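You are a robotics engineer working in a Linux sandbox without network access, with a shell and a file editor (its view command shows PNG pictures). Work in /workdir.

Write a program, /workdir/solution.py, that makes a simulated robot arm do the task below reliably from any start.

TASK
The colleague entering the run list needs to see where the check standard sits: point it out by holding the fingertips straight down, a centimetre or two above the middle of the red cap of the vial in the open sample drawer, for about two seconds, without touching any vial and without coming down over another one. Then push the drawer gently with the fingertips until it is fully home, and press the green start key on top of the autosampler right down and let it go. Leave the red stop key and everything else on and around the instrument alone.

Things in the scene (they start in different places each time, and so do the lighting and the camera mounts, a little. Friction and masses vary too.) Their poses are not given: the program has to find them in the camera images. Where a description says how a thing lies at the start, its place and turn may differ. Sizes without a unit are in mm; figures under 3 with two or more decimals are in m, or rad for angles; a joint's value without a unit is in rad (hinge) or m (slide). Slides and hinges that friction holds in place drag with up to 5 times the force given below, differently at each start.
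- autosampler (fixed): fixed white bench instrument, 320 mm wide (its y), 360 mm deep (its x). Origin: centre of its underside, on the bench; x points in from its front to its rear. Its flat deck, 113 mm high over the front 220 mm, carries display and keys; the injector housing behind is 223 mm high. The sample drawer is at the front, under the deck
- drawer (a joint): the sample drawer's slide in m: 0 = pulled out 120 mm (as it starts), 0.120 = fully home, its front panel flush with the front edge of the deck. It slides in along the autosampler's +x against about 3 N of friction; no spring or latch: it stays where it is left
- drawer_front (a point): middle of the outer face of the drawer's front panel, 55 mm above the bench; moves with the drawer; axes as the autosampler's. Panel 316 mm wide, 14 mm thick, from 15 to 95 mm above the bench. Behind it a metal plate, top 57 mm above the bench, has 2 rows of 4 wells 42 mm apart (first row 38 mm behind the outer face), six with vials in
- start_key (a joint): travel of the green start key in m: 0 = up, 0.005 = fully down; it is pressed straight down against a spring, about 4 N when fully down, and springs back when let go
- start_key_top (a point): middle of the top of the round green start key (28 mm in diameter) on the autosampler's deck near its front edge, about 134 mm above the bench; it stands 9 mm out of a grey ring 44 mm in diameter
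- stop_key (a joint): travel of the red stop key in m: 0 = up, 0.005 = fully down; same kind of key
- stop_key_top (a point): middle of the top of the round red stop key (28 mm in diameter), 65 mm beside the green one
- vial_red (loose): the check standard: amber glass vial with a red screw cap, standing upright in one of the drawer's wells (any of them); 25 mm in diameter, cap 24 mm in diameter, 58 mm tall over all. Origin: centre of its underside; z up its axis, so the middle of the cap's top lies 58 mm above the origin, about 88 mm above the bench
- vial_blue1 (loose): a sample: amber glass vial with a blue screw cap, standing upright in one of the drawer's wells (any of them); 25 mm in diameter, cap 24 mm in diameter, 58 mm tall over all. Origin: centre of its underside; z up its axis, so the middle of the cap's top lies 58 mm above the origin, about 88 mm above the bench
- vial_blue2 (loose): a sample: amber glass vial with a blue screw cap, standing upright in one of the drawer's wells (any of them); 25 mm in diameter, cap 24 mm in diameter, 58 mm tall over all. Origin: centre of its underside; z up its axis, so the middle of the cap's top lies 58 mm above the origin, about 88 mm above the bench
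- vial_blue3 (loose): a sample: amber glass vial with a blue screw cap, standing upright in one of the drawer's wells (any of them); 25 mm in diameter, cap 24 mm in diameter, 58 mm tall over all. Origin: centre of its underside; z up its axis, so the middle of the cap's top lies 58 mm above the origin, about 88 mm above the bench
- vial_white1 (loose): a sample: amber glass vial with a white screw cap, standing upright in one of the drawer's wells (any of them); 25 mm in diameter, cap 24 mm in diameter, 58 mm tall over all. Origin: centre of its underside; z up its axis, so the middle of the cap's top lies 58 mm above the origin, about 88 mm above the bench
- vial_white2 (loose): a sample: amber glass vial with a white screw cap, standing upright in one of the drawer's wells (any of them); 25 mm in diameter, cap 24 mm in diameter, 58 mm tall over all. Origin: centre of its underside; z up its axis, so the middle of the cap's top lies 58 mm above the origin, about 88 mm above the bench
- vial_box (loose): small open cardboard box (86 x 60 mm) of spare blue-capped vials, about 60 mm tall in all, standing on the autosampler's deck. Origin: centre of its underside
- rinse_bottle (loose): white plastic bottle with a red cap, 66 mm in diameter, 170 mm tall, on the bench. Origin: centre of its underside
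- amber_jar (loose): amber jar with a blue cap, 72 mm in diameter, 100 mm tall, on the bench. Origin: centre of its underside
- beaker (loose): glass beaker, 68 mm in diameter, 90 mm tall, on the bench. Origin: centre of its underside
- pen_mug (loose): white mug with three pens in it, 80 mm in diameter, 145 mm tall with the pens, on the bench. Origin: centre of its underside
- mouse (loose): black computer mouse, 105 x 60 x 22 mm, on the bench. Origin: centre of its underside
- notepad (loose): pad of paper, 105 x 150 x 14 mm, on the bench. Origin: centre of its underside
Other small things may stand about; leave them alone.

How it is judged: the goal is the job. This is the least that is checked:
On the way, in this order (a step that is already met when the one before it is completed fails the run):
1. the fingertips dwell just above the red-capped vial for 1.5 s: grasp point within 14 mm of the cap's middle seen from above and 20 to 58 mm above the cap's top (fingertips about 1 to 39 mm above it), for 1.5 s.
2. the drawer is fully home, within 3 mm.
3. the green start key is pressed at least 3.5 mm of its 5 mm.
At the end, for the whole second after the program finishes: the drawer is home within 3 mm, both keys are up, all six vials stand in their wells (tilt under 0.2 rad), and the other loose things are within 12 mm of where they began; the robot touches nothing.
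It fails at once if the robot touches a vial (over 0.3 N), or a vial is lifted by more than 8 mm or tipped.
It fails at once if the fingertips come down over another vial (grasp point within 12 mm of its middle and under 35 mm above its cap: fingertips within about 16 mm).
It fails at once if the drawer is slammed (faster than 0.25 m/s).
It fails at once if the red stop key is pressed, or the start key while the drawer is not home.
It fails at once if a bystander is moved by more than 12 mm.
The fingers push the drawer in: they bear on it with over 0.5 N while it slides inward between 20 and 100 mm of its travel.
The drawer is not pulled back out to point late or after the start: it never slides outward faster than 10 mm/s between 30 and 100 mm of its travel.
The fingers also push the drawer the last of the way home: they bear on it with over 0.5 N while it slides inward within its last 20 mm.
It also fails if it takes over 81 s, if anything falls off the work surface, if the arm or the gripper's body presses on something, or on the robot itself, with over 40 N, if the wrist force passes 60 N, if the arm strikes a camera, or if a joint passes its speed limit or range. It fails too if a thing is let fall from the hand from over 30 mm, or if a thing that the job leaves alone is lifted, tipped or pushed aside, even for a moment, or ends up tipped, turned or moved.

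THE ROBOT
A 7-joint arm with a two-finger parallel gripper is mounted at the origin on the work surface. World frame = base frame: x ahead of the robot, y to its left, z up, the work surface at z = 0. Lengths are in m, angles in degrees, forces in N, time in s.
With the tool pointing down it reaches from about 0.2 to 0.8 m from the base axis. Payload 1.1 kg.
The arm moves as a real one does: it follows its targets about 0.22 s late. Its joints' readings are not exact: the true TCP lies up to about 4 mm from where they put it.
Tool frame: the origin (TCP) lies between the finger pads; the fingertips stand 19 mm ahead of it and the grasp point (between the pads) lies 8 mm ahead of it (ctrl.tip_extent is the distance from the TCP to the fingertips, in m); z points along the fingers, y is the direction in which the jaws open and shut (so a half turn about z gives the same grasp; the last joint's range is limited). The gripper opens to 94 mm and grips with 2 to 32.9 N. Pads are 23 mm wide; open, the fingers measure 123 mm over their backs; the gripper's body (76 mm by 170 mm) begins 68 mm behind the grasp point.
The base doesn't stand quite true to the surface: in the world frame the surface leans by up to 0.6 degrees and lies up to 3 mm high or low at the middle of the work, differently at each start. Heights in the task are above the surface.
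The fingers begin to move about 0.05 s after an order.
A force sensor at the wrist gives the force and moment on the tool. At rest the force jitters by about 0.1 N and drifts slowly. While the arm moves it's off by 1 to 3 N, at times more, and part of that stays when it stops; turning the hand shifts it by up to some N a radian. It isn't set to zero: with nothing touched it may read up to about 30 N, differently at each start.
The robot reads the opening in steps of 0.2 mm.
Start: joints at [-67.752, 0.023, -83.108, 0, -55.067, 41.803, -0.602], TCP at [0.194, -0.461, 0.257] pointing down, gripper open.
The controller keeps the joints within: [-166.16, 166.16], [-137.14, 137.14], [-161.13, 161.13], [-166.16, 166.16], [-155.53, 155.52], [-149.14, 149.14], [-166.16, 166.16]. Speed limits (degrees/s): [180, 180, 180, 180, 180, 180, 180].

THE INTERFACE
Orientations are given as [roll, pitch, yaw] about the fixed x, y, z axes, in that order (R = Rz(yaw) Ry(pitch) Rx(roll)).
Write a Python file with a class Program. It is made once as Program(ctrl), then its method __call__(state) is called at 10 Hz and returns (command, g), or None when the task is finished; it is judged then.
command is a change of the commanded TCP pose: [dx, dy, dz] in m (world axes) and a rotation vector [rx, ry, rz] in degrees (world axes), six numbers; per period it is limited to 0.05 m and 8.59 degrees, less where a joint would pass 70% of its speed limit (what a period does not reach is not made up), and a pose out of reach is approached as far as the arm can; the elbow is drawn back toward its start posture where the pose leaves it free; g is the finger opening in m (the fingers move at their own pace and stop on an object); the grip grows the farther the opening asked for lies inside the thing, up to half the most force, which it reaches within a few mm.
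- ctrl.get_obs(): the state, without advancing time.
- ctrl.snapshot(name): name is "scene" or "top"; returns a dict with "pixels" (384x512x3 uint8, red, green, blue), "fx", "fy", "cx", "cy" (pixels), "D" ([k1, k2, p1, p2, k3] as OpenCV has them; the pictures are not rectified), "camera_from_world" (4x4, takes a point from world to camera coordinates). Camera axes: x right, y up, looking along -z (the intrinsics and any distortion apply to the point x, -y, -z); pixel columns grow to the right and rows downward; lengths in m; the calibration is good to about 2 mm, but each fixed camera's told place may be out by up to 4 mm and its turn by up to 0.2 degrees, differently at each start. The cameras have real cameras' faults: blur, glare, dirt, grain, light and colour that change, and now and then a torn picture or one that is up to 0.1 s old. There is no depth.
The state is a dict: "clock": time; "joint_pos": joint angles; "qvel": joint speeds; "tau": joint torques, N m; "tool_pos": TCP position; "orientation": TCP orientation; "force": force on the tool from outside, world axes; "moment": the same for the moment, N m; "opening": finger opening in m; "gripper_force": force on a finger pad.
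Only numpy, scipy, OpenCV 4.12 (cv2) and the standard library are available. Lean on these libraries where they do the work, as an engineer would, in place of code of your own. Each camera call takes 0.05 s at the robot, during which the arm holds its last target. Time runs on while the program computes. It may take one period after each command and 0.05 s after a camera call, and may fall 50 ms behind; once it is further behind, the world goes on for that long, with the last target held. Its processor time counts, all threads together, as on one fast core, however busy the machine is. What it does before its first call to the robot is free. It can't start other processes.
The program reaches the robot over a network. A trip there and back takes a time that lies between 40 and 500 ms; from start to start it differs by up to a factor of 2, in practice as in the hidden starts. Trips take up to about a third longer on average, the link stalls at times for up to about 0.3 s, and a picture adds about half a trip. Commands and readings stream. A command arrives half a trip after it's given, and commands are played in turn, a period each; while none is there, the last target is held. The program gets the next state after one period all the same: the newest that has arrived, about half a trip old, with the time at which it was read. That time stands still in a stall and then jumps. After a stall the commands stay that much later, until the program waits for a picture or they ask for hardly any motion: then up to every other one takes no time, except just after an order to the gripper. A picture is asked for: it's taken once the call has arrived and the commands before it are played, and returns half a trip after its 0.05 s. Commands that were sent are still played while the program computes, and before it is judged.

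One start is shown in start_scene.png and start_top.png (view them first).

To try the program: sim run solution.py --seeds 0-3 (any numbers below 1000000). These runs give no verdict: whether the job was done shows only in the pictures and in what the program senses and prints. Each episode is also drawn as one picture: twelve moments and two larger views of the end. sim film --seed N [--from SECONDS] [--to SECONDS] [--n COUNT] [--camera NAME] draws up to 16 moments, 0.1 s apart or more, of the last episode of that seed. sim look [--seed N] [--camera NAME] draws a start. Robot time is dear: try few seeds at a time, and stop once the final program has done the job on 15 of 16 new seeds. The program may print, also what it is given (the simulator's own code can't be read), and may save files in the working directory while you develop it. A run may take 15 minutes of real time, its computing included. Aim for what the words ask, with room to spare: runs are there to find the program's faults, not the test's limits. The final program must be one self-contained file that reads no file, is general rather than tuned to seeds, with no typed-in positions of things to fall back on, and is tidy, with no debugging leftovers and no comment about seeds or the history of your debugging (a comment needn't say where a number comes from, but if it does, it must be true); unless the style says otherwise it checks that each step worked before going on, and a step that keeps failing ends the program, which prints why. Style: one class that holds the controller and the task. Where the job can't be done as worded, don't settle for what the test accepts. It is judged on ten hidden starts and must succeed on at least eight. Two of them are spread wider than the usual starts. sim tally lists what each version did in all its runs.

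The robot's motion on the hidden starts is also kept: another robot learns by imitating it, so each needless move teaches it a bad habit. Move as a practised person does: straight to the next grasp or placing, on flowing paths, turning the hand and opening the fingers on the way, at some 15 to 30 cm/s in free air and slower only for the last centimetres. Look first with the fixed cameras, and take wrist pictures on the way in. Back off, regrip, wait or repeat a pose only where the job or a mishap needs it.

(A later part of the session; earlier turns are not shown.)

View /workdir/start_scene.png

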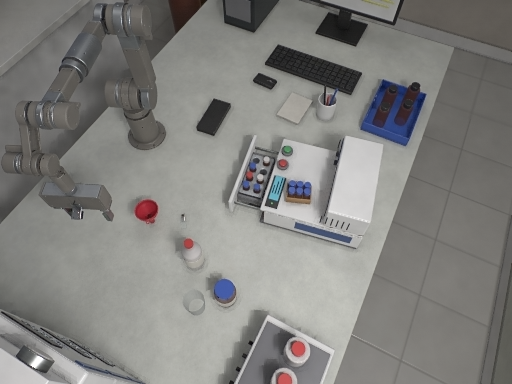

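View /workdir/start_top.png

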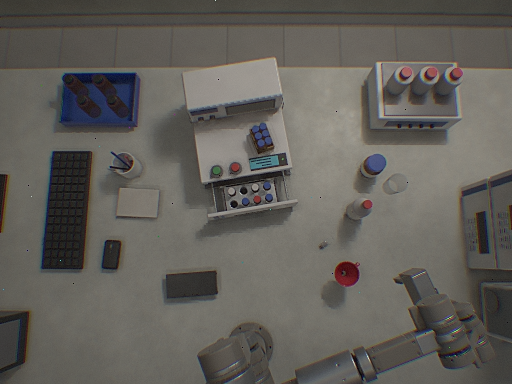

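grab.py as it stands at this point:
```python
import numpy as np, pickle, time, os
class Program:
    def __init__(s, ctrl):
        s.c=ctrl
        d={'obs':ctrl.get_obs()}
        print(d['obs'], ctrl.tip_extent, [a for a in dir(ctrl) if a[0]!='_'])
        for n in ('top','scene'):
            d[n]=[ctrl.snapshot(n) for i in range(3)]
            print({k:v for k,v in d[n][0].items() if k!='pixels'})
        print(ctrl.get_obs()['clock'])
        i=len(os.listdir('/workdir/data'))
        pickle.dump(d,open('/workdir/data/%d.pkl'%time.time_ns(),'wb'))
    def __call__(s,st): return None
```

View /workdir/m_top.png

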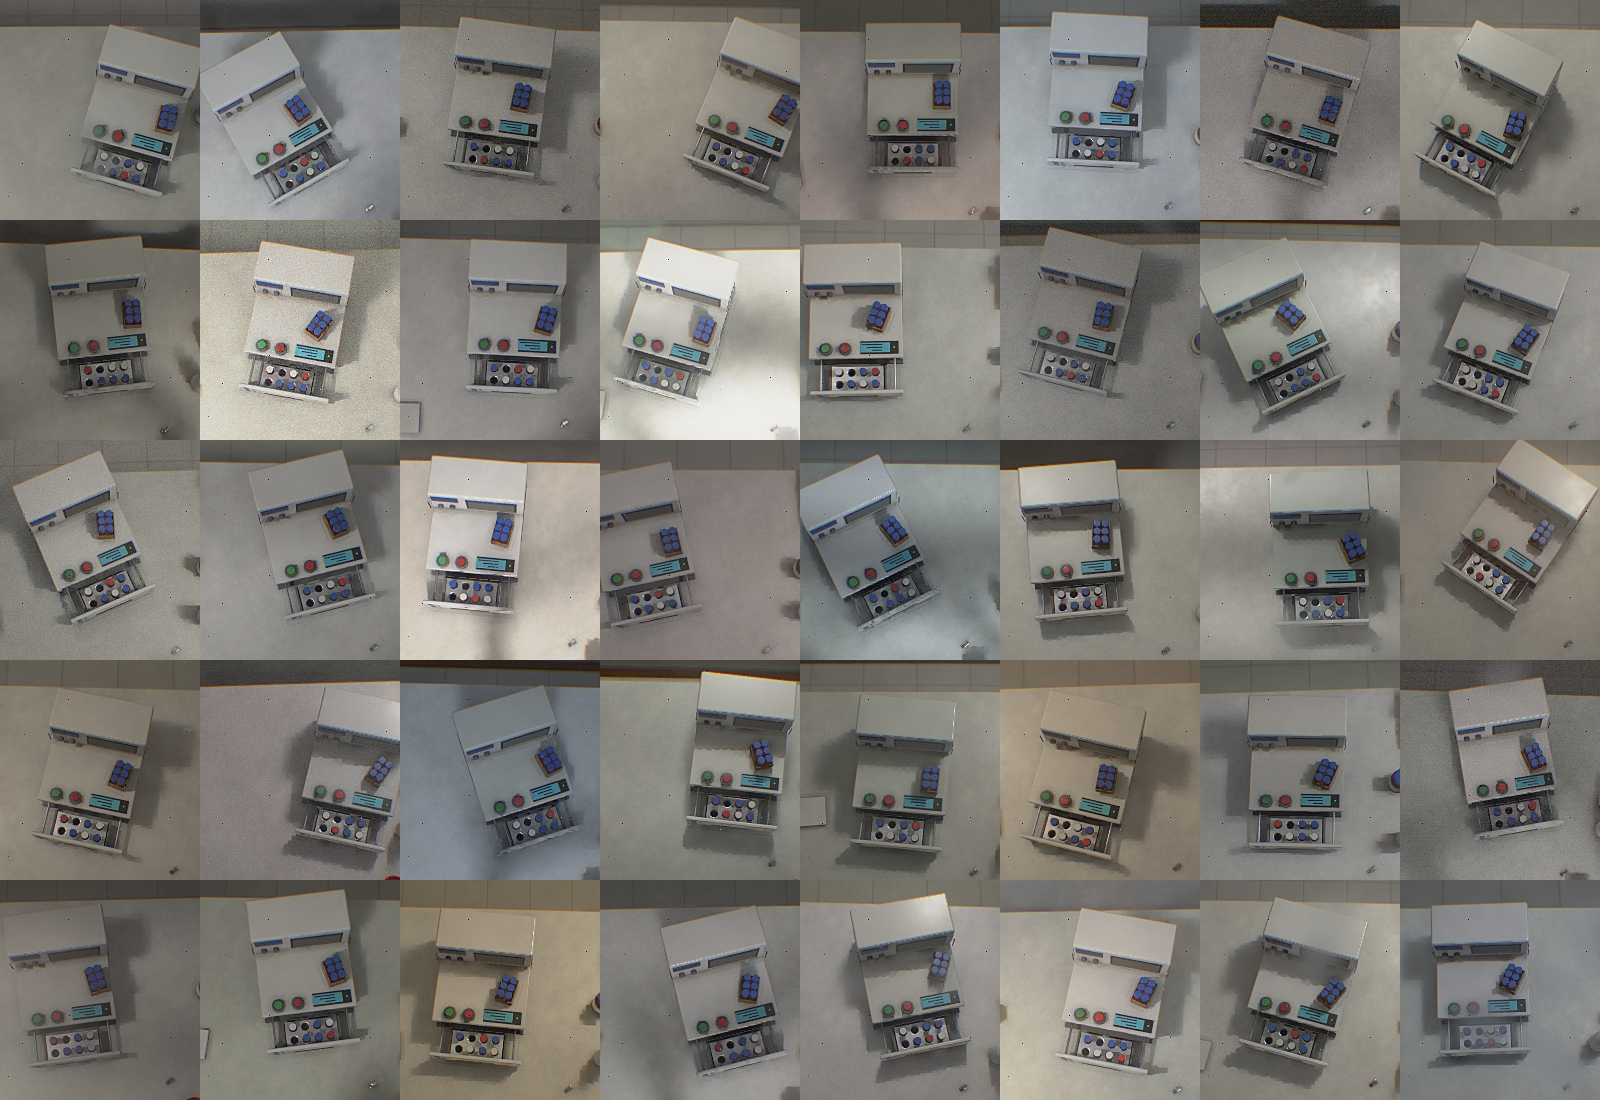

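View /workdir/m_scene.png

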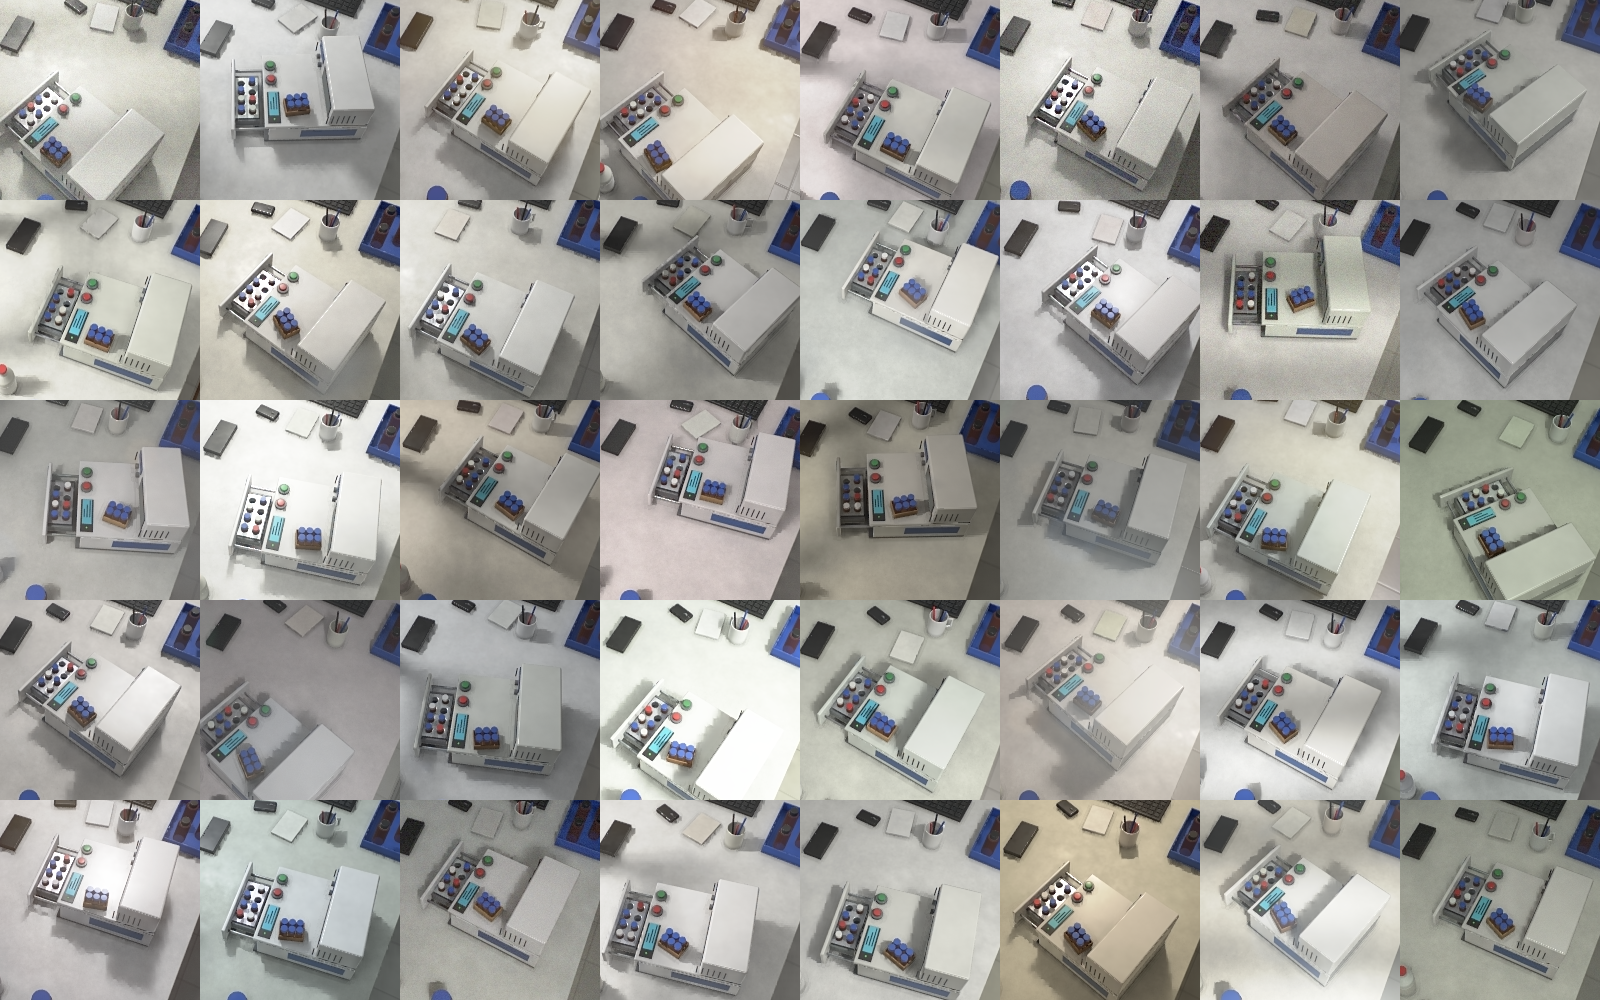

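```bash
cd /workdir; cat > det.py <<'E'
import cv2,numpy as np,pickle,glob
from scipy import ndimage
def maps(px):
    im=cv2.GaussianBlur(cv2.medianBlur(px,3).astype(np.float32),(0,0),0.7)
    im*= im.mean()/np.median(im.reshape(-1,3)[::7],axis=0)
    r,g,b=cv2.split(im); s=im.mean(2)+25
    return dict(red=(r-np.maximum(g,b))/s, green=(g-np.maximum(r,b))/s, blue=(b-np.maximum(r,g))/s, cyan=(np.minimum(g,b)-r)/s)
if __name__=='__main__':
    rows=[]
    for c,s in [('top',0),('top',9),('top',39),('top',23),('scene',21),('scene',29),('scene',32),('scene',17),('scene',25)]:
        px=cv2.imread(f'looks/{c}_{s}.png')[...,::-1].copy()
        m=maps(px); sl=np.s_[130:240,180:340] if c=='top' else np.s_[120:230,200:360]
        rows.append(np.hstack([px[sl][...,::-1]]+[cv2.cvtColor(np.clip(m[k][sl]*600,0,255).astype('u1'),cv2.COLOR_GRAY2BGR) for k in m]))
    cv2.imwrite('z.png',cv2.resize(np.vstack(rows),None,fx=2,fy=2,interpolation=cv2.INTER_NEAREST))
E
python3 det.py
cat > grab.py <<'E'
import pickle, time
class Program:
    def __init__(s, ctrl):
        d={n:[ctrl.snapshot(n)] for n in ('top','scene')}
        pickle.dump(d,open('/workdir/data/%d.pkl'%time.time_ns(),'wb'))
    def __call__(s,st): return None
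E
sim run grab.py --seeds 20-25
```

View /workdir/z.png

```text
seed 20: ran (2.11 s)
  peaks (forces smoothed over 0.04 s; joint_speed as a share of its limit): {'wrist_N': 0.01, 'joint_speed': 0.0}
seed 21: ran (1.94 s)
  peaks (forces smoothed over 0.04 s; joint_speed as a share of its limit): {'wrist_N': 0.01, 'joint_speed': 0.0}
seed 22: ran (1.95 s)
  peaks (forces smoothed over 0.04 s; joint_speed as a share of its limit): {'wrist_N': 0.02, 'joint_speed': 0.0}
seed 23: ran (2.11 s)
  peaks (forces smoothed over 0.04 s; joint_speed as a share of its limit): {'wrist_N': 0.02, 'joint_speed': 0.0}
seed 24: ran (1.97 s)
  peaks (forces smoothed over 0.04 s; joint_speed as a share of its limit): {'wrist_N': 0.02, 'joint_speed': 0.0}
seed 25: ran (1.89 s)
  peaks (forces smoothed over 0.04 s; joint_speed as a share of its limit): {'wrist_N': 0.02, 'joint_speed': 0.0}
6 run
```

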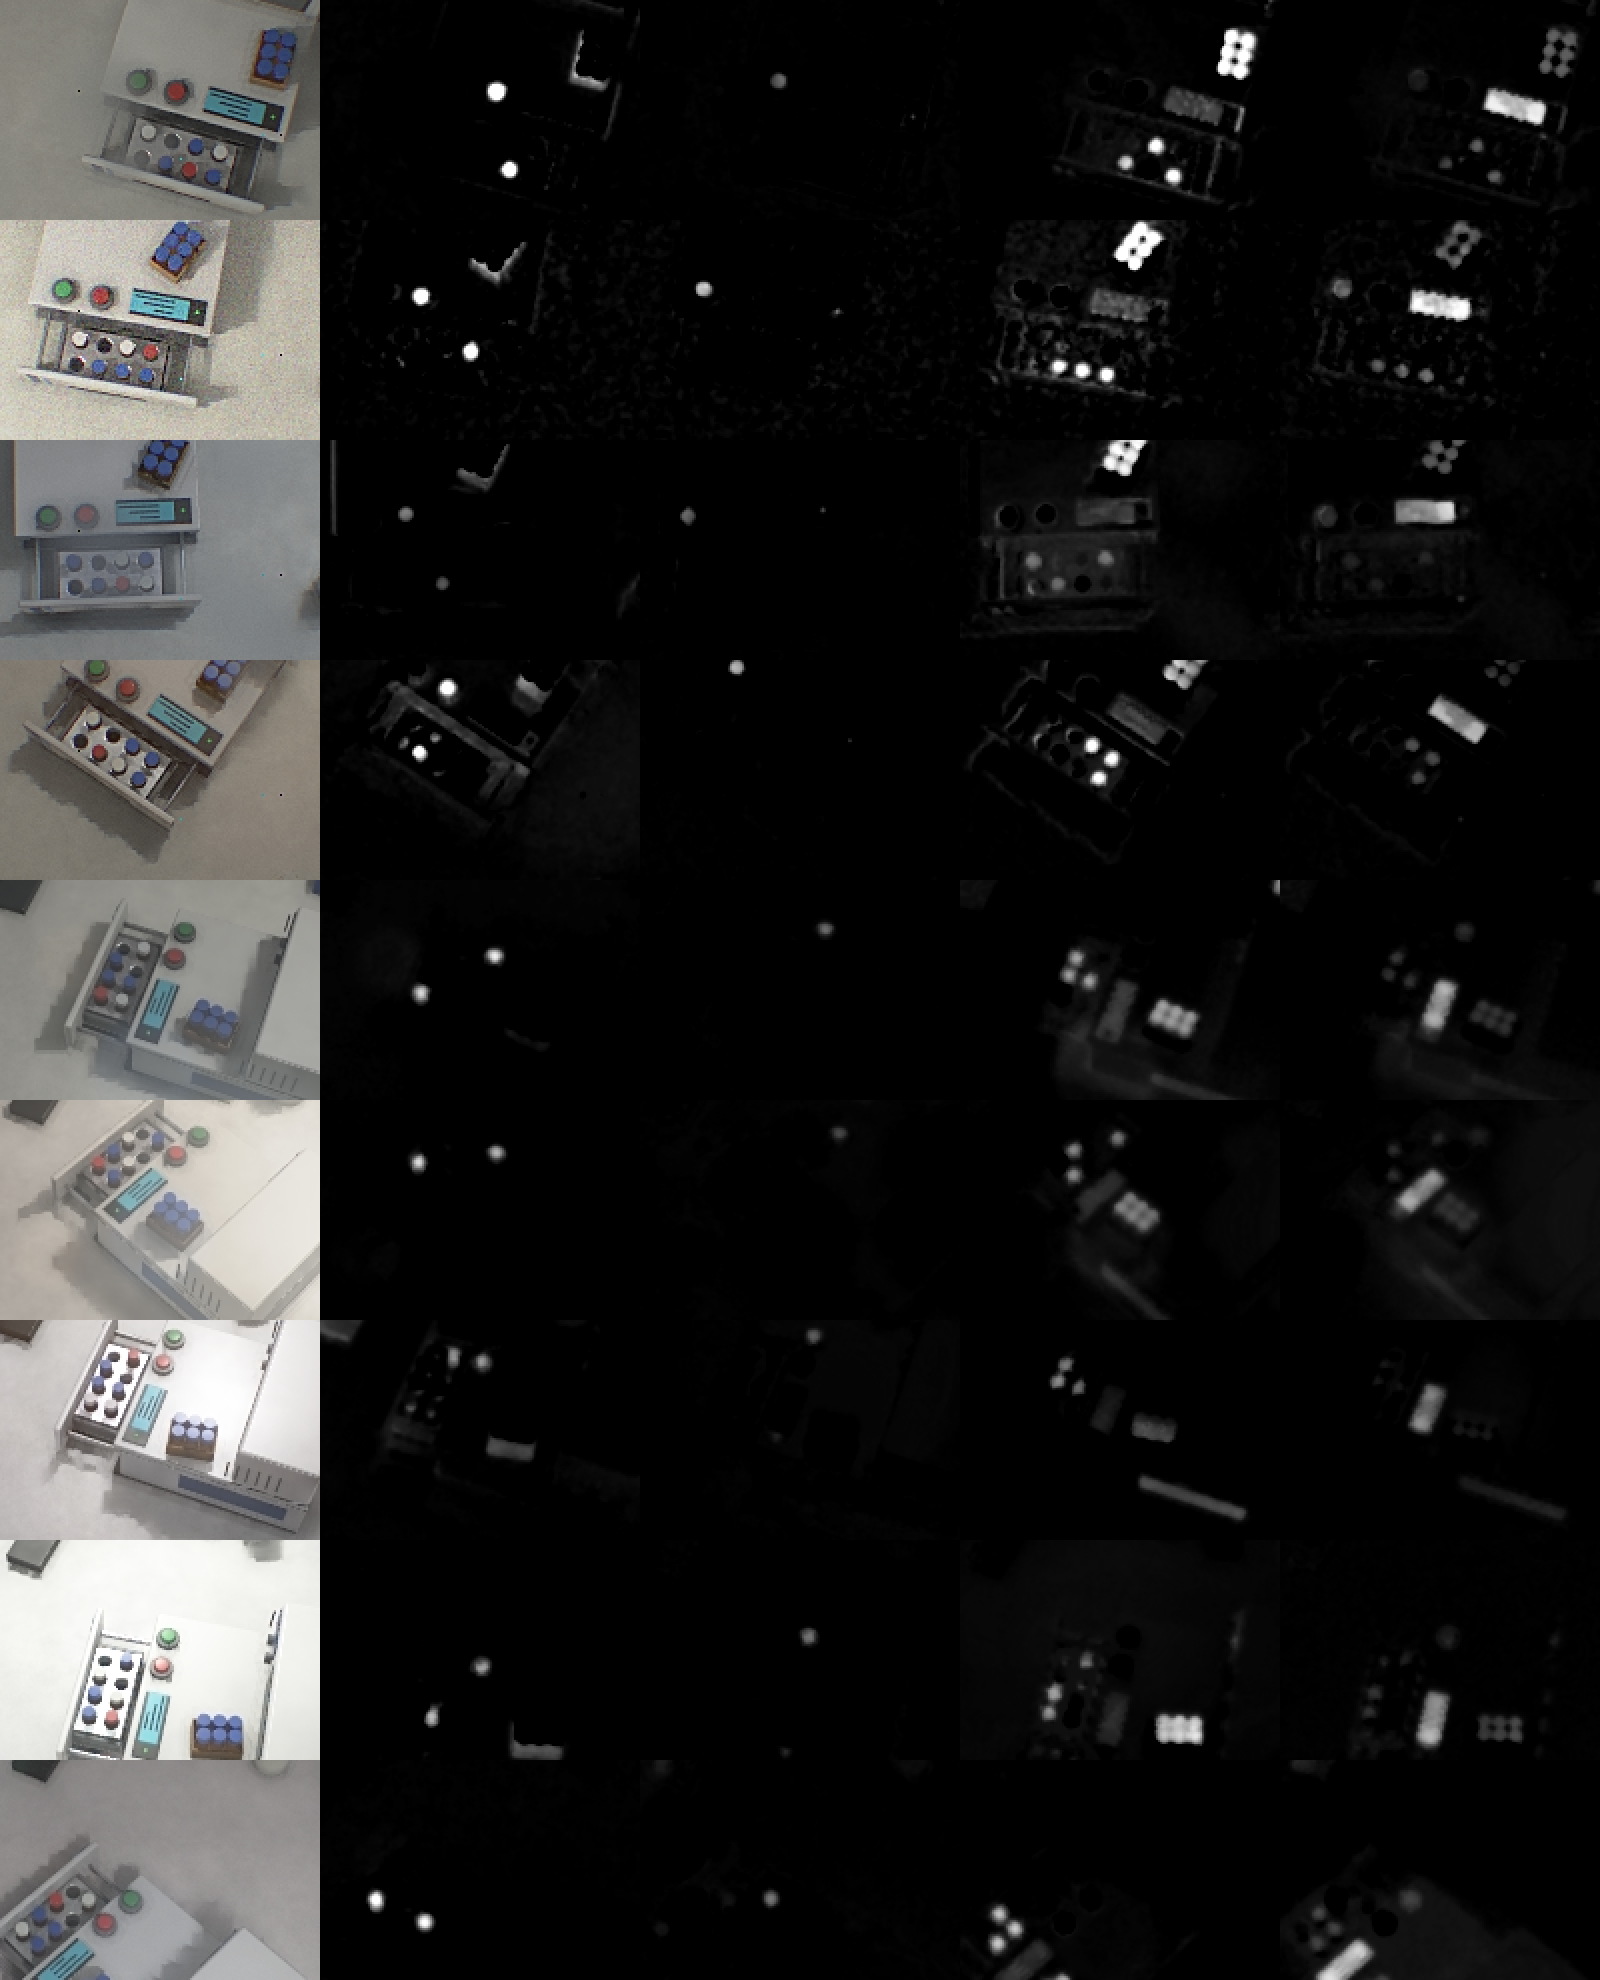

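```bash
cd /workdir; cat > det.py <<'E'
import cv2,numpy as np,pickle,glob
from scipy import ndimage
np.set_printoptions(precision=1,suppress=True,linewidth=200)
def maps(px):
    im=cv2.GaussianBlur(cv2.medianBlur(px,3).astype(np.float32),(0,0),0.7)
    im*= (im.mean()/np.median(im[::4,::4],axis=(0,1))).astype('f4')
    r,g,b=cv2.split(im); s=(r+g+b)/3+25
    return dict(red=(r-np.maximum(g,b)-abs(g-b))/s, green=(g-np.maximum(r,b))/s, blue=(b-np.maximum(r,g))/s, cyan=(np.minimum(g,b)-r)/s)
def blobs(m,sig,n):
    m=np.maximum(m,0)
    d=cv2.GaussianBlur(m,(0,0),sig)-cv2.GaussianBlur(m,(0,0),2.5*sig)
    v,u=np.nonzero((d==cv2.dilate(d,np.ones((7,7))))&(d>0.012))
    o=np.argsort(-d[v,u])[:n]; out=[]
    R=int(4.5*sig)
    for y,x in zip(v[o],u[o]):
        y0,x0=max(y-R,0),max(x-R,0); w=m[y0:y+R+1,x0:x+R+1]
        pk=cv2.blur(w,(3,3))[y-y0,x-x0]
        wt=np.clip(w/pk,.4,.7)-.4
        lab,_=ndimage.label(wt>0.05); k=lab[y-y0,x-x0]
        if not k: continue
        cy,cx=ndimage.center_of_mass(wt,lab,k)
        out.append((cx+x0,cy+y0,d[y,x]))
    return np.array(out)
def back(s,uv,z):
    K=np.array([[s['fx'],0,s['cx']],[0,s['fy'],s['cy']],[0,0,1]])
    n=cv2.undistortPoints(np.ascontiguousarray(uv[:,None,:2]),K,s['D'])[:,0]
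    T=np.linalg.inv(s['camera_from_world']); d=np.c_[n[:,0],-n[:,1],-np.ones(len(n))]@T[:3,:3].T
    return (T[:3,3]+d*((z-T[2,3])/d[:,2])[:,None])[:,:2]
if __name__=='__main__':
  for f in sorted(glob.glob('data/*.pkl')):
    D=pickle.load(open(f,'rb'))
    for c in ('top','scene'):
        s=D[c][0]; m=maps(s['pixels'])
        G=back(s,blobs(m['green'],2,5),.131); rb=blobs(m['red'],2,20); R=back(s,rb,.131); C=back(s,blobs(m['cyan'],4.5,5),.115)
        g=G[0]; r=R[np.argmin(abs(np.linalg.norm(R-g,axis=1)-.065))]; cy=C[np.argmin(abs(np.linalg.norm(C-g,axis=1)-.17))]
        ey=(g-r)/np.linalg.norm(g-r); ex=np.array([ey[1],-ey[0]])
        V=np.vstack([back(s,rb,.083),back(s,blobs(m['blue'],2,40),.083)])
        L=(V-g)@np.c_[ex,ey]*1e3; L=L[(L[:,0]<-45)&(L[:,0]>-135)&(L[:,1]<-20)&(L[:,1]>-200)]
        print(c,g*1e3,'%.1f %.1f'%(np.degrees(np.arctan2(ex[1],ex[0])),np.linalg.norm(g-r)*1e3),(cy-g)@np.c_[ex,ey]*1e3,*L)
E
python3 det.py
cat > r.py <<'E'
from det import *
out=[]
for f in sorted(glob.glob('data/*.pkl'))[:6]:
    s=pickle.load(open(f,'rb'))['top'][0]; m=maps(s['pixels'])
    g=back(s,blobs(m['green'],2,5),.131)[0];R=back(s,blobs(m['red'],2,20),.131); r=R[np.argmin(abs(np.linalg.norm(R-g,axis=1)-.065))]
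    ey=(g-r)/np.linalg.norm(g-r); ex=np.array([ey[1],-ey[0]])
    X,Y=np.meshgrid(np.arange(50,-200,-.5),np.arange(75,-300,-.5),indexing='ij')
    Z=np.where(X>-45,113,95)
    P=np.dstack([g+X[...,None]*ex/1e3+Y[...,None]*ey/1e3,Z/1e3]).reshape(-1,3)
    T=s['camera_from_world'];Pc=(P@T[:3,:3].T+T[:3,3])*[1,-1,-1]
    K=np.array([[s['fx'],0,s['cx']],[0,s['fy'],s['cy']],[0,0,1]])
    uv=cv2.projectPoints(Pc,np.zeros(3),np.zeros(3),K,s['D'])[0].reshape(*X.shape,2).astype('f4')
    im=cv2.remap(s['pixels'][...,::-1].copy(),uv,None,cv2.INTER_CUBIC)
    for x in (-30,-150): im[(50-x)*2,::4]=(0,0,255)
    for y in (50,-110,-270): im[::4,(75-y)*2]=(0,0,255)
    out.append(im)
cv2.imwrite('z.png',np.vstack([np.hstack(out[i:i+2]) for i in (0,2,4)]))
E
python3 r.py
```

View /workdir/z.png

```text
top [512.1 115.1] 28.7 64.4 [   4.1 -166.1] [ -70.7 -120.3] [-70.7 -37.6] [-112.4 -162.6] [-111.9  -79.2]
scene [518.1 105.7] 28.7 63.7 [   4.2 -166.8] [ -70.7 -121.1] [-112.3 -161.7] [-70.3 -36.6] [-112.8  -77.8]
top [606.7 -22.2] -16.9 64.4 [   7.1 -168. ] [-111.9 -121.1] [-111.3 -162.6] [ -70.3 -120.7] [-111.9  -79.5]
scene [597.  -18.3] -15.1 66.9 [   1.9 -168.5] [-113.5 -121.4] [-115.1 -162.4] [ -71.5 -121.7] [-113.6  -78.2]
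top [575.1  26.4] 1.3 64.6 [   5.  -165.9] [ -70.5 -161.9] [-112.2 -162.5] [ -70.5 -121.1] [-112.4  -78.6]
scene [572.7  30.7] 1.0 65.5 [   4.3 -169.6] [ -68.8 -164.8] [-111.7 -163.8] [ -69.8 -122.4] [-112.7  -79.4]
top [618.9 149.4] 4.2 64.9 [   6.4 -169.7] [-111.7 -164.2] [-112.8  -80.2] [ -70.6 -121.8] [-112. -122.]
scene [614.5 150.5] 4.3 65.9 [   4.9 -169.1] [-112.8 -164.6] [-113.5  -92.6] [ -70.4 -121. ] [-111.9 -105.4]
top [717.3  66.2] -33.7 64.6 [   6.6 -166.3] [-112.1  -82.6] [ -69.6 -122. ] [ -69.4 -164.1] [-110.4 -165.2]
scene [714.6  72. ] -33.3 66.7 [   5.5 -169.2] [-108.   -83.7] [ -68.4 -123.6] [ -96.  -164.7] [ -82.2 -166.3]
top [554.6 127.3] 26.8 64.6 [   4.7 -166.7] [ -70.9 -120.9] [-70.7 -37.4] [-112.1  -79.6] [-112.5 -121.3]
scene [557.6 125.6] 26.9 64.1 [   3.8 -166.3] [ -70.3 -120.7] [-114.1 -179.5] [-69.9 -36.6] [-112.1 -118.6] [-112.6  -76.9]
top [581.6 -87.1] -13.9 64.4 [   4.3 -167. ] [-113.2  -77. ] [-113. -119.] [ -71.6 -119.4] [ -72.  -161.3]
scene [585.6 -91.8] -15.1 64.5 [   5.5 -167.5] [-111.5  -80.8] [ -69.4 -163.5] [-111.2 -122.2] [ -69.7 -122.1]
top [590.5 158.2] -10.9 65.9 [   6.  -168.1] [-69.6 -39.1] [-113.   -79.9] [ -70.8 -121.6] [-112.2 -164.1]
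scene [591.6 149.8] -11.4 65.0 [   6.6 -167.3] [-65.9 -42.8] [-108.7 -165.8] [-110.2  -82.5] [ -67.5 -122.9]
```

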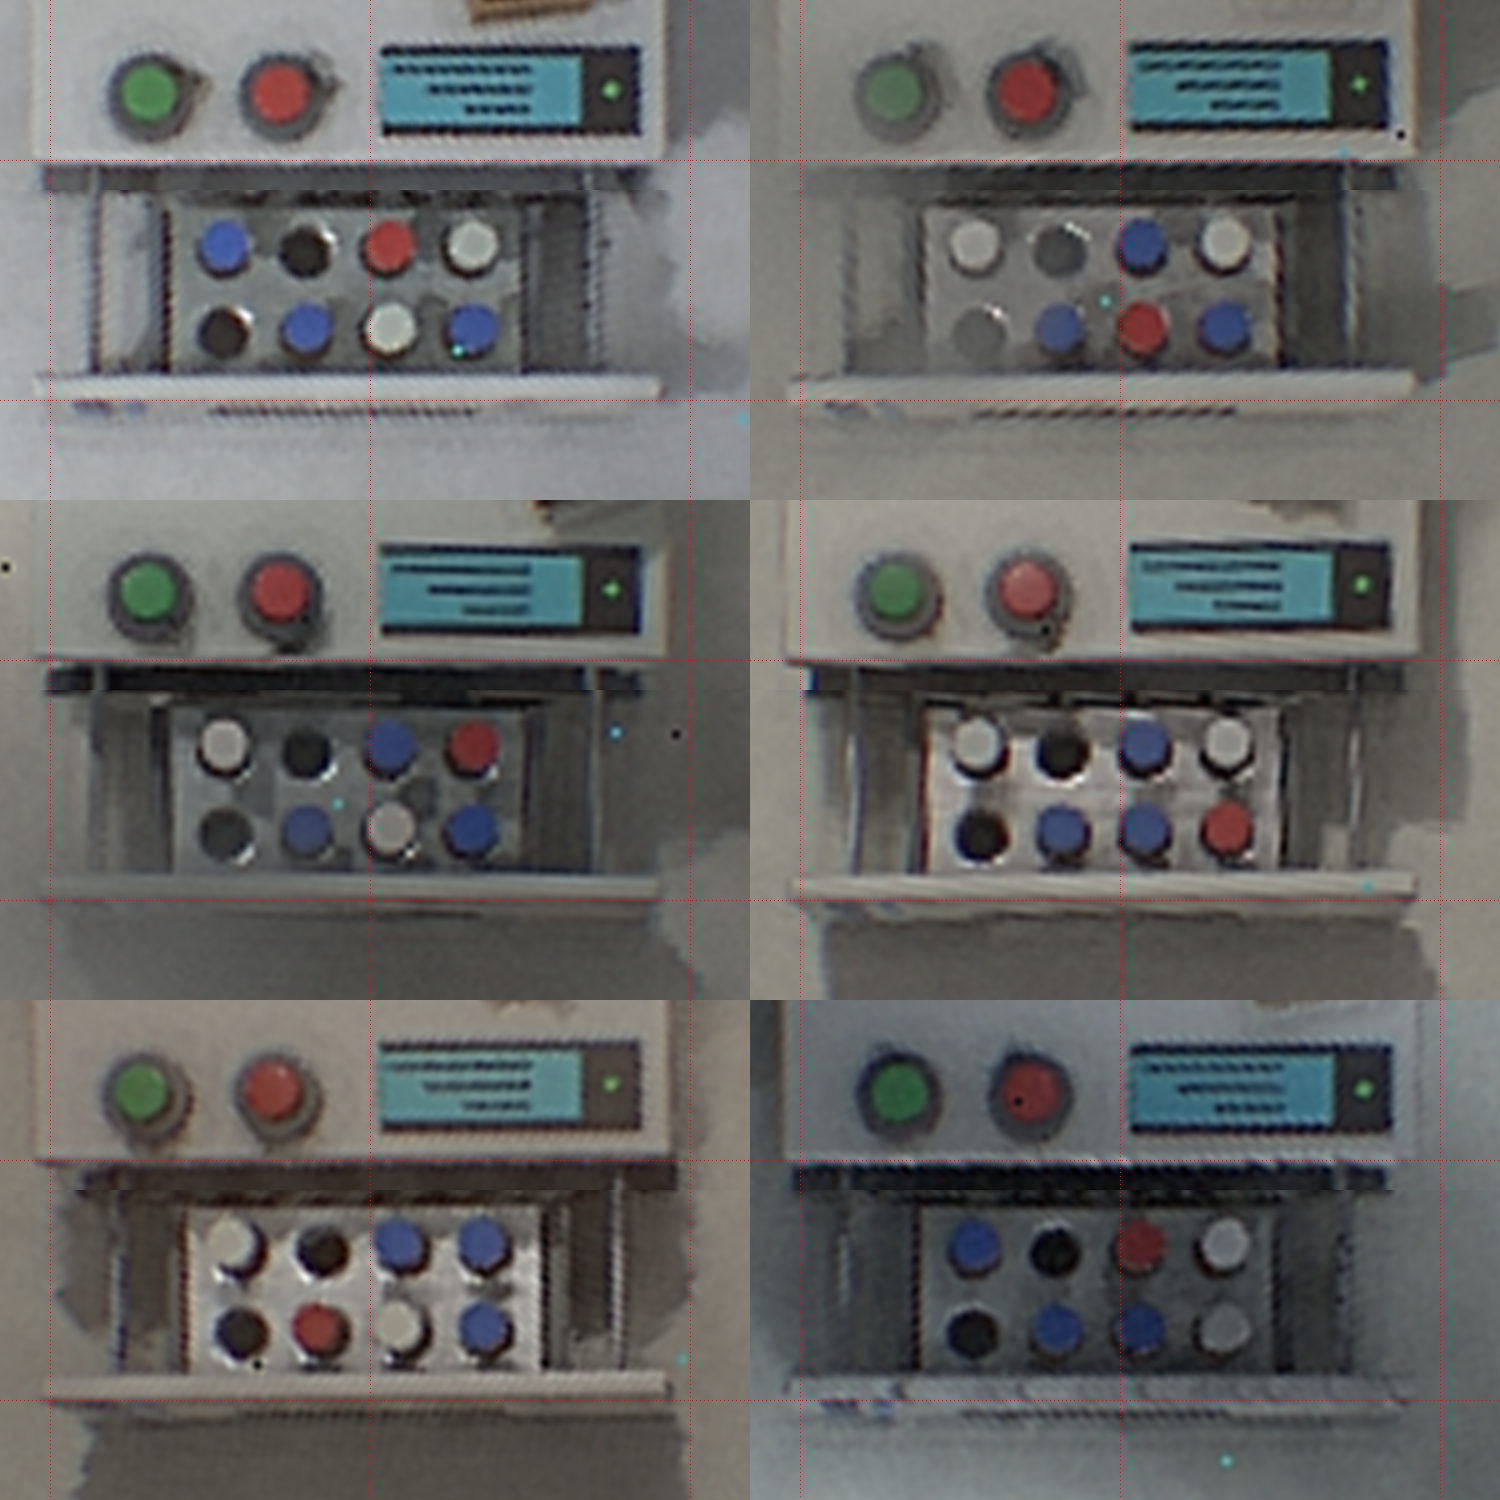

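```bash
cd /workdir; cat > solution.py <<'E'
"""Point out the red-capped vial, push the sample drawer home and press the start key."""
from itertools import product

import cv2
import numpy as np
from scipy import ndimage
from scipy.spatial.transform import Rotation

PERIOD = 0.1
UP = np.array([0.0, 0.0, 1.0])

# Instrument frame: origin on the bench under the middle of the deck's front edge,
# x toward the rear, y to the left, z up.
TRAVEL = 0.120
CAP_TOP, KEY_TOP, KEY_STROKE = 0.088, 0.134, 0.005
WELLS = np.array(list(product((-0.082, -0.040), (-0.063, -0.021, 0.021, 0.063))))
START_KEY, STOP_KEY, DISPLAY = np.array([(0.030, 0.100), (0.030, 0.035), (0.035, -0.067)])
CAP_PATCH_Z = 0.083
# Coloured landmarks: colour, height of the patch's middle, blob scale in pixels, possible places.
LANDMARKS = (
    ("green", 0.131, 2.0, START_KEY[None]),
    ("red", 0.131, 2.0, STOP_KEY[None]),
    ("cyan", 0.115, 4.5, DISPLAY[None]),
    ("red", CAP_PATCH_Z, 2.0, WELLS),
    ("blue", CAP_PATCH_Z, 2.0, WELLS),
)

POINT_GAP = 0.017     # fingertips above the cap
PUSH_Z = 0.062        # fingertips above the bench on the drawer's panel
PUSH_LEAN = 20.0      # fingertips lead, which keeps the gripper's body off the deck and keys
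TIP_LEAD = 0.010      # from the middle of the fingertips to the edge that meets the panel


class StepFailed(Exception):
    """A step of the job could not be done; the message says why."""


class Program:
    def __init__(self, ctrl):
        self.ctrl = ctrl
        self.state = ctrl.get_obs()
        self.grip = self.state["opening"]
        self.tcp = np.array(self.state["tool_pos"], float)
        self.rotation = Rotation.from_euler("xyz", self.state["orientation"], degrees=True)
        self.origin = self.yaw = self.axes = self.vial = self.pose = None
        self.steps = self.job()

    def __call__(self, state):
        self.state = state
        try:
            return next(self.steps, None)
        except StepFailed as reason:
            print(f"Stopped: {reason}")
            return None

    # ---------------------------------------------------------------- the job

    def job(self):
        self.survey()
        yield from self.point_at_vial()
        yield from self.close_drawer()
        yield from self.press_start()

    def point_at_vial(self):
        start = self.tip()
        heading = (self.state["orientation"][2] - self.yaw) % 360 - 180
        self.pose = np.array([*start, 0.0, heading])
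        spot = np.array([*self.vial, CAP_TOP + POINT_GAP])
        back = start[:2] - self.vial
        near = self.vial + 0.09 * back / np.linalg.norm(back)
        self.grip = 0.0
        yield from self.follow(
            ([*near, 0.205, 0, 0], 0.28),
            ([*self.vial, 0.155, 0, 0], 0.22),
            ([*spot, 0, 0], 0.10))
        for _ in range(25):
            yield self.command(self.pose)

    def close_drawer(self):
        x, y = self.vial
        front = -TRAVEL - TIP_LEAD
        yield from self.follow(
            ([x, y, 0.135, 0, 0], 0.12),
            ([front - 0.030, 0, 0.130, 0.7 * PUSH_LEAN, 0], 0.18),
            ([front - 0.025, 0, PUSH_Z, PUSH_LEAN, 0], 0.16),
            ([front + 0.010, 0, PUSH_Z, PUSH_LEAN, 0], 0.05),
            ([-TIP_LEAD - 0.015, 0, PUSH_Z, PUSH_LEAN, 0], 0.08))
        f0 = self.force()[0]
        for _ in range(60):
            yield self.command(self.pose + [0.0006, 0, 0, 0, 0])
            if f0 - self.force()[0] > 10:
                break
        for _ in range(8):
            yield self.command(self.pose)

    def press_start(self):
        x = self.pose[0] - 0.025
        yield from self.follow(
            ([x, 0, PUSH_Z + 0.005, PUSH_LEAN, 0], 0.10),
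            ([x, 0.045, 0.160, 0.3 * PUSH_LEAN, 0], 0.20),
            ([*START_KEY, 0.165, 0, 0], 0.18),
            ([*START_KEY, KEY_TOP + 0.008, 0, 0], 0.07))
        for _ in range(6):
            yield self.command(self.pose)
        f0 = self.force()[2]
        for _ in range(45):
            yield self.command(self.pose - [0, 0, 0.0006, 0, 0])
            if self.force()[2] - f0 > 8:
                break
        for _ in range(8):
            yield self.command(self.pose)
        yield from self.follow(([*START_KEY, 0.18, 0, 0], 0.12))

    # ---------------------------------------------------------------- motion
    # A pose is [x, y, z, lean, heading] of the fingertips in the instrument frame.

    def command(self, pose):
        """The order that takes the commanded TCP to this pose."""
        self.pose = np.array(pose, float)
        rotation = Rotation.from_euler("xyz", [180, pose[3], 180 + self.yaw + pose[4]], degrees=True)
        tcp = self.origin + self.axes @ self.pose[:3] - self.ctrl.tip_extent * rotation.apply(UP)
        change = np.r_[tcp - self.tcp, (rotation * self.rotation.inv()).as_rotvec(degrees=True)]
        self.tcp, self.rotation = tcp, rotation
        return change, self.grip

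    def follow(self, *legs):
        """Run through (pose, speed) legs without stopping, the corners rounded."""
        poses = np.array([self.pose] + [pose for pose, _ in legs])
        lengths = np.linalg.norm(np.diff(poses[:, :3], axis=0), axis=1)
        times = np.r_[0, np.cumsum(lengths / [speed for _, speed in legs])]
        window = np.array([1, 2, 3, 2, 1]) / 9
        ticks = PERIOD * np.arange(-3, np.ceil(times[-1] / PERIOD) + 5)
        path = [np.convolve(np.interp(ticks, times, axis), window, "valid") for axis in poses.T]
        for pose in np.transpose(path):
            yield self.command(pose)

    def tip(self):
        """Measured fingertip position in the instrument frame."""
        rotation = Rotation.from_euler("xyz", self.state["orientation"], degrees=True)
        tip = self.state["tool_pos"] + self.ctrl.tip_extent * rotation.apply(UP)
        return (tip - self.origin) @ self.axes

    def force(self):
        """Wrist force reading in the instrument's axes."""
        return np.asarray(self.state["force"]) @ self.axes

    # ---------------------------------------------------------------- vision

    def survey(self):
        """Find the instrument and the red vial's well; the cameras' errors are averaged."""
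        views = {}
        for _ in range(3):
            for name in ("top", "scene"):
                if name not in views:
                    view = self.locate(self.ctrl.snapshot(name))
                    if view is not None:
                        views[name] = view
            if len(views) == 2:
                break
        places, turns, redness = (np.mean(part, axis=0) for part in zip(*views.values()))
        self.origin = np.array([places.real, places.imag, 0.0])
        self.yaw = np.angle(turns, deg=True)
        self.axes = Rotation.from_euler("z", self.yaw, degrees=True).as_matrix()
        self.vial = WELLS[np.argmax(redness)]

    def locate(self, shot):
        """Instrument place and turn (complex numbers) and each well's redness, or None."""
        colours = self.colour_maps(shot["pixels"])
        blobs = {key: self.blobs(colours[key[0]], key[1]) for key in {(c, s) for c, _, s, _ in LANDMARKS}}
        seen = [self.to_plane(shot, blobs[c, s], z) for c, z, s, _ in LANDMARKS]
        model = [places @ [1, 1j] for *_, places in LANDMARKS]

        best = np.empty((0, 2))
        for i, j in ((0, 1), (0, 2), (1, 2)):
            span = model[j][0] - model[i][0]
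            for a, b in product(seen[i], seen[j]):
                if abs(abs(b - a) - abs(span)) < 0.008:
                    turn = np.exp(1j * np.angle((b - a) / span))
                    pairs = self.match(model, seen, a - turn * model[i][0], turn, 0.010)
                    best = max(best, pairs, key=len)
        for tolerance in (0.006, 0.004):
            if len(best) < 5:
                return None
            best = self.match(model, seen, *self.fit(best), tolerance)
        if len(best) < 5:
            return None
        place, turn = self.fit(best)

        wells = place + turn * (WELLS @ [1, 1j])
        pixels = self.to_pixels(shot, np.c_[wells.real, wells.imag, np.full(len(wells), CAP_PATCH_Z)])
        redness = np.array([cv2.getRectSubPix(colours["red"], (3, 3), tuple(p)).mean() for p in pixels])
        return place, turn, np.maximum(redness, 0)

    @staticmethod
    def match(model, seen, place, turn, tolerance):
        """(model, seen) pairs that agree with this pose of the instrument."""
        pairs = []
        for places, points in zip(model, seen):
            if len(points):
                gaps = np.abs((place + turn * places)[:, None] - points)
                pairs += [(p, points[g.argmin()]) for p, g in zip(places, gaps) if g.min() < tolerance]
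        return np.array(pairs)

    @staticmethod
    def fit(pairs):
        """Least-squares rigid motion in the plane that takes model points to seen points."""
        middle = pairs.mean(axis=0)
        turn = np.exp(1j * np.angle(np.vdot(*(pairs - middle).T)))
        return middle[1] - turn * middle[0], turn

    @staticmethod
    def colour_maps(pixels):
        """How strongly each pixel shows each landmark colour, after white balance."""
        image = cv2.GaussianBlur(cv2.medianBlur(pixels, 3).astype(np.float32), (0, 0), 0.7)
        grey = np.median(image[::8, ::8], axis=(0, 1)) + 1
        r, g, b = cv2.split(image * (grey.mean() / grey))
        level = (r + g + b) / 3 + 25
        return {"red": (r - np.maximum(g, b) - np.abs(g - b)) / level,
                "green": (g - np.maximum(r, b)) / level,
                "blue": (b - np.maximum(r, g)) / level,
                "cyan": (np.minimum(g, b) - r) / level}

    @staticmethod
    def blobs(strength, scale, most=30):
        """Sub-pixel middles of the strongest patches of about this scale."""
        strength = np.maximum(strength, 0)
        response = cv2.GaussianBlur(strength, (0, 0), scale) - cv2.GaussianBlur(strength, (0, 0), 2.5 * scale)
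        rows, cols = np.nonzero((response == cv2.dilate(response, np.ones((7, 7)))) & (response > 0.012))
        reach, middles = int(4.5 * scale), []
        for k in np.argsort(-response[rows, cols])[:most]:
            top, left = max(rows[k] - reach, 0), max(cols[k] - reach, 0)
            patch = strength[top:rows[k] + reach + 1, left:cols[k] + reach + 1]
            peak = rows[k] - top, cols[k] - left
            weight = np.clip(patch / (cv2.blur(patch, (3, 3))[peak] + 1e-6), 0.4, 0.7) - 0.4
            labels, _ = ndimage.label(weight > 0.05)
            if labels[peak]:
                m = cv2.moments(weight * (labels == labels[peak]))
                middles.append((left + m["m10"] / m["m00"], top + m["m01"] / m["m00"]))
        return np.array(middles)

    @staticmethod
    def intrinsics(shot):
        matrix = np.array([[shot["fx"], 0, shot["cx"]], [0, shot["fy"], shot["cy"]], [0, 0, 1]])
        return matrix, np.asarray(shot["D"], float)

    def to_plane(self, shot, pixels, height):
        """Where these pixels' rays meet a level plane, as x + iy in the world."""
        if not len(pixels):
            return np.empty(0, complex)
        u, v = cv2.undistortPoints(pixels[:, None], *self.intrinsics(shot))[:, 0].T
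        camera = np.linalg.inv(shot["camera_from_world"])
        rays = np.c_[u, -v, -np.ones_like(u)] @ camera[:3, :3].T
        points = camera[:3, 3] + rays * (height - camera[2, 3]) / rays[:, 2:]
        return points[:, :2] @ [1, 1j]

    def to_pixels(self, shot, points):
        transform = np.asarray(shot["camera_from_world"])
        local = (points @ transform[:3, :3].T + transform[:3, 3]) * [1, -1, -1]
        return cv2.projectPoints(local, np.zeros(3), np.zeros(3), *self.intrinsics(shot))[0][:, 0]
E
cat > mkdev.sh <<'E'
sed 's/^class Program:/class Base:/' solution.py > dev.py
cat >> dev.py <<'F'

import pickle, time
class Spy:
    def __init__(s,c): s.c=c; s.tip_extent=c.tip_extent; s.shots=[]
    def get_obs(s): return s.c.get_obs()
    def snapshot(s,n):
        r=s.c.snapshot(n); s.shots.append((n,r)); return r
class Program(Base):
    def __init__(s,c):
        s.log=[]; super().__init__(Spy(c))
    def __call__(s,st):
        r=super().__call__(st)
        if s.pose is not None:
            g=s.steps.gi_yieldfrom
            s.log.append((g.__name__ if g else '-',st['clock'],s.pose.copy(),s.tip(),s.force(),st))
        if r is None:
            n='/workdir/logs/%d.pkl'%time.time_ns()
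            print(n,'origin',s.origin,'yaw',s.yaw,'vial',s.vial,'shots',len(s.ctrl.shots))
            pickle.dump(dict(log=s.log,shots=s.ctrl.shots,origin=s.origin,yaw=s.yaw,vial=s.vial),open(n,'wb'))
        return r
F
E
mkdir -p logs; sh mkdev.sh
cat > tv.py <<'E'
import pickle,glob,time,numpy as np,cv2
from solution import *
np.set_printoptions(precision=2,suppress=True,linewidth=200)
p=Program.__new__(Program)
for f in sorted(glob.glob('data/*.pkl')):
    D=pickle.load(open(f,'rb'))
    for c in('top','scene'):
        t=time.process_time(); v=p.locate(D[c][0]); print(c,v and (np.round(v[0]*1e3,1),round(np.angle(v[1],deg=True),1),v[2]),round(time.process_time()-t,3))
for s in range(40):
    o=[]
    for c in('top','scene'):
        sh=dict(D[c][0],pixels=cv2.imread(f'looks/{c}_{s}.png')[...,::-1].copy()); v=p.locate(sh)
        o.append(v and (int(v[2].argmax()),np.sort(v[2])[-2:]))
    print(s,o)
E
python3 tv.py
```

```text
top (np.complex128(533.4+13j), np.float64(28.7), array([0.  , 0.  , 0.  , 0.04, 0.  , 0.71, 0.02, 0.  ], dtype=float32)) 0.081
scene (np.complex128(539.1+3.9j), np.float64(28.5), array([0.  , 0.  , 0.  , 0.  , 0.  , 0.41, 0.  , 0.  ], dtype=float32)) 0.063
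top (np.complex128(549.2-109.2j), np.float64(-16.7), array([0.  , 0.68, 0.  , 0.  , 0.  , 0.  , 0.  , 0.  ], dtype=float32)) 0.072
scene (np.complex128(540.3-107.4j), np.float64(-16.0), array([0.  , 0.28, 0.  , 0.  , 0.  , 0.  , 0.  , 0.  ], dtype=float32)) 0.063
top (np.complex128(547.2-73.7j), np.float64(1.3), array([0.  , 0.  , 0.  , 0.  , 0.61, 0.  , 0.  , 0.  ], dtype=float32)) 0.065
scene (np.complex128(544.6-70.9j), np.float64(1.1), array([0.  , 0.  , 0.  , 0.  , 0.52, 0.  , 0.  , 0.  ], dtype=float32)) 0.055
top (np.complex128(596.4+46.6j), np.float64(4.4), array([0.59, 0.  , 0.  , 0.  , 0.  , 0.  , 0.  , 0.  ], dtype=float32)) 0.064
scene (np.complex128(591.9+47.6j), np.float64(4.2), array([0.33, 0.  , 0.  , 0.  , 0.  , 0.  , 0.  , 0.  ], dtype=float32)) 0.049
top (np.complex128(636.9-1.1j), np.float64(-32.7), array([0.  , 0.  , 0.54, 0.  , 0.  , 0.  , 0.  , 0.  ], dtype=float32)) 0.067
scene (np.complex128(634.6+2.4j), np.float64(-32.5), array([0.  , 0.  , 0.44, 0.  , 0.  , 0.  , 0.  , 0.  ], dtype=float32)) 0.058
top (np.complex128(572.6+24.3j), np.float64(26.9), array([0.  , 0.  , 0.  , 0.  , 0.  , 0.54, 0.  , 0.  ], dtype=float32)) 0.067
scene (np.complex128(575.4+23.4j), np.float64(26.4), array([0.  , 0.  , 0.  , 0.  , 0.  , 0.49, 0.  , 0.  ], dtype=float32)) 0.055
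top (np.complex128(527.8-175.9j), np.float64(-14.6), array([0.  , 0.  , 0.58, 0.  , 0.  , 0.  , 0.  , 0.  ], dtype=float32)) 0.073
scene (np.complex128(530.8-181.1j), np.float64(-14.7), array([0.  , 0.  , 0.46, 0.  , 0.  , 0.  , 0.  , 0.  ], dtype=float32)) 0.055
top (np.complex128(541.8+64.8j), np.float64(-10.8), array([0.  , 0.  , 0.  , 0.  , 0.  , 0.  , 0.  , 0.56], dtype=float32)) 0.066
scene (np.complex128(543.7+56.4j), np.float64(-10.2), array([0.  , 0.  , 0.  , 0.  , 0.  , 0.  , 0.  , 0.33], dtype=float32)) 0.054
0 [(1, array([0.  , 0.69], dtype=float32)), (1, array([0. , 0.3], dtype=float32))]
1 [(5, array([0.02, 0.72], dtype=float32)), (5, array([0.  , 0.41], dtype=float32))]
2 [(2, array([0.  , 0.56], dtype=float32)), (2, array([0.  , 0.32], dtype=float32))]
3 [(0, array([0.06, 0.64], dtype=float32)), (0, array([0.  , 0.54], dtype=float32))]
4 [(2, array([0.  , 0.62], dtype=float32)), (2, array([0.  , 0.52], dtype=float32))]
5 [(1, array([0.  , 0.72], dtype=float32)), (1, array([0.  , 0.28], dtype=float32))]
6 [(0, array([0.  , 0.62], dtype=float32)), (0, array([0.  , 0.44], dtype=float32))]
7 [(4, array([0.  , 0.68], dtype=float32)), (4, array([0.  , 0.45], dtype=float32))]
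8 [(7, array([0.  , 0.59], dtype=float32)), (7, array([0.  , 0.57], dtype=float32))]
9 [(4, array([0.  , 0.61], dtype=float32)), (4, array([0.  , 0.21], dtype=float32))]
10 [(5, array([0.  , 0.67], dtype=float32)), (5, array([0.  , 0.34], dtype=float32))]
11 [(4, array([0. , 0.4], dtype=float32)), (4, array([0.  , 0.46], dtype=float32))]
12 [(4, array([0.  , 0.62], dtype=float32)), (4, array([0.  , 0.51], dtype=float32))]
13 [(1, array([0.  , 0.45], dtype=float32)), (1, array([0.  , 0.33], dtype=float32))]
14 [(0, array([0. , 0.6], dtype=float32)), (0, array([0.  , 0.71], dtype=float32))]
15 [(0, array([0.  , 0.59], dtype=float32)), (0, array([0.  , 0.53], dtype=float32))]
16 [(5, array([0.  , 0.65], dtype=float32)), (5, array([0. , 0.5], dtype=float32))]
17 [(4, array([0.  , 0.75], dtype=float32)), (4, array([0.  , 0.28], dtype=float32))]
18 [(1, array([0.  , 0.61], dtype=float32)), (1, array([0.  , 0.44], dtype=float32))]
19 [(5, array([0.  , 0.51], dtype=float32)), (5, array([0.  , 0.47], dtype=float32))]
20 [(5, array([0.  , 0.59], dtype=float32)), (5, array([0.  , 0.48], dtype=float32))]
21 [(0, array([0.  , 0.59], dtype=float32)), (0, array([0.  , 0.31], dtype=float32))]
22 [(4, array([0.  , 0.63], dtype=float32)), (4, array([0.  , 0.52], dtype=float32))]
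23 [(2, array([0.  , 0.52], dtype=float32)), (2, array([0.  , 0.44], dtype=float32))]
24 [(7, array([0.  , 0.55], dtype=float32)), (7, array([0.  , 0.33], dtype=float32))]
25 [(2, array([0. , 0.6], dtype=float32)), (2, array([0.  , 0.47], dtype=float32))]
26 [(4, array([0.  , 0.69], dtype=float32)), (4, array([0.  , 0.54], dtype=float32))]
27 [(2, array([0.02, 0.74], dtype=float32)), (2, array([0.  , 0.59], dtype=float32))]
28 [(4, array([0.  , 0.58], dtype=float32)), (4, array([0.  , 0.61], dtype=float32))]
29 [(0, array([0. , 0.7], dtype=float32)), (0, array([0.  , 0.33], dtype=float32))]
30 [(7, array([0.  , 0.65], dtype=float32)), (7, array([0.  , 0.56], dtype=float32))]
31 [(4, array([0.  , 0.61], dtype=float32)), (4, array([0.  , 0.58], dtype=float32))]
32 [(7, array([0.01, 0.31], dtype=float32)), (7, array([0.01, 0.21], dtype=float32))]
33 [(0, array([0.  , 0.65], dtype=float32)), (0, array([0. , 0.4], dtype=float32))]
34 [(5, array([0.  , 0.66], dtype=float32)), (5, array([0.  , 0.54], dtype=float32))]
35 [(7, array([0.  , 0.58], dtype=float32)), (7, array([0.  , 0.45], dtype=float32))]
36 [(1, array([0.  , 0.61], dtype=float32)), (1, array([0.  , 0.48], dtype=float32))]
37 [(0, array([0.05, 0.77], dtype=float32)), (0, array([0.  , 0.48], dtype=float32))]
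38 [(5, array([0.  , 0.63], dtype=float32)), (5, array([0.  , 0.37], dtype=float32))]
39 [None, (1, array([0.  , 0.57], dtype=float32))]
```

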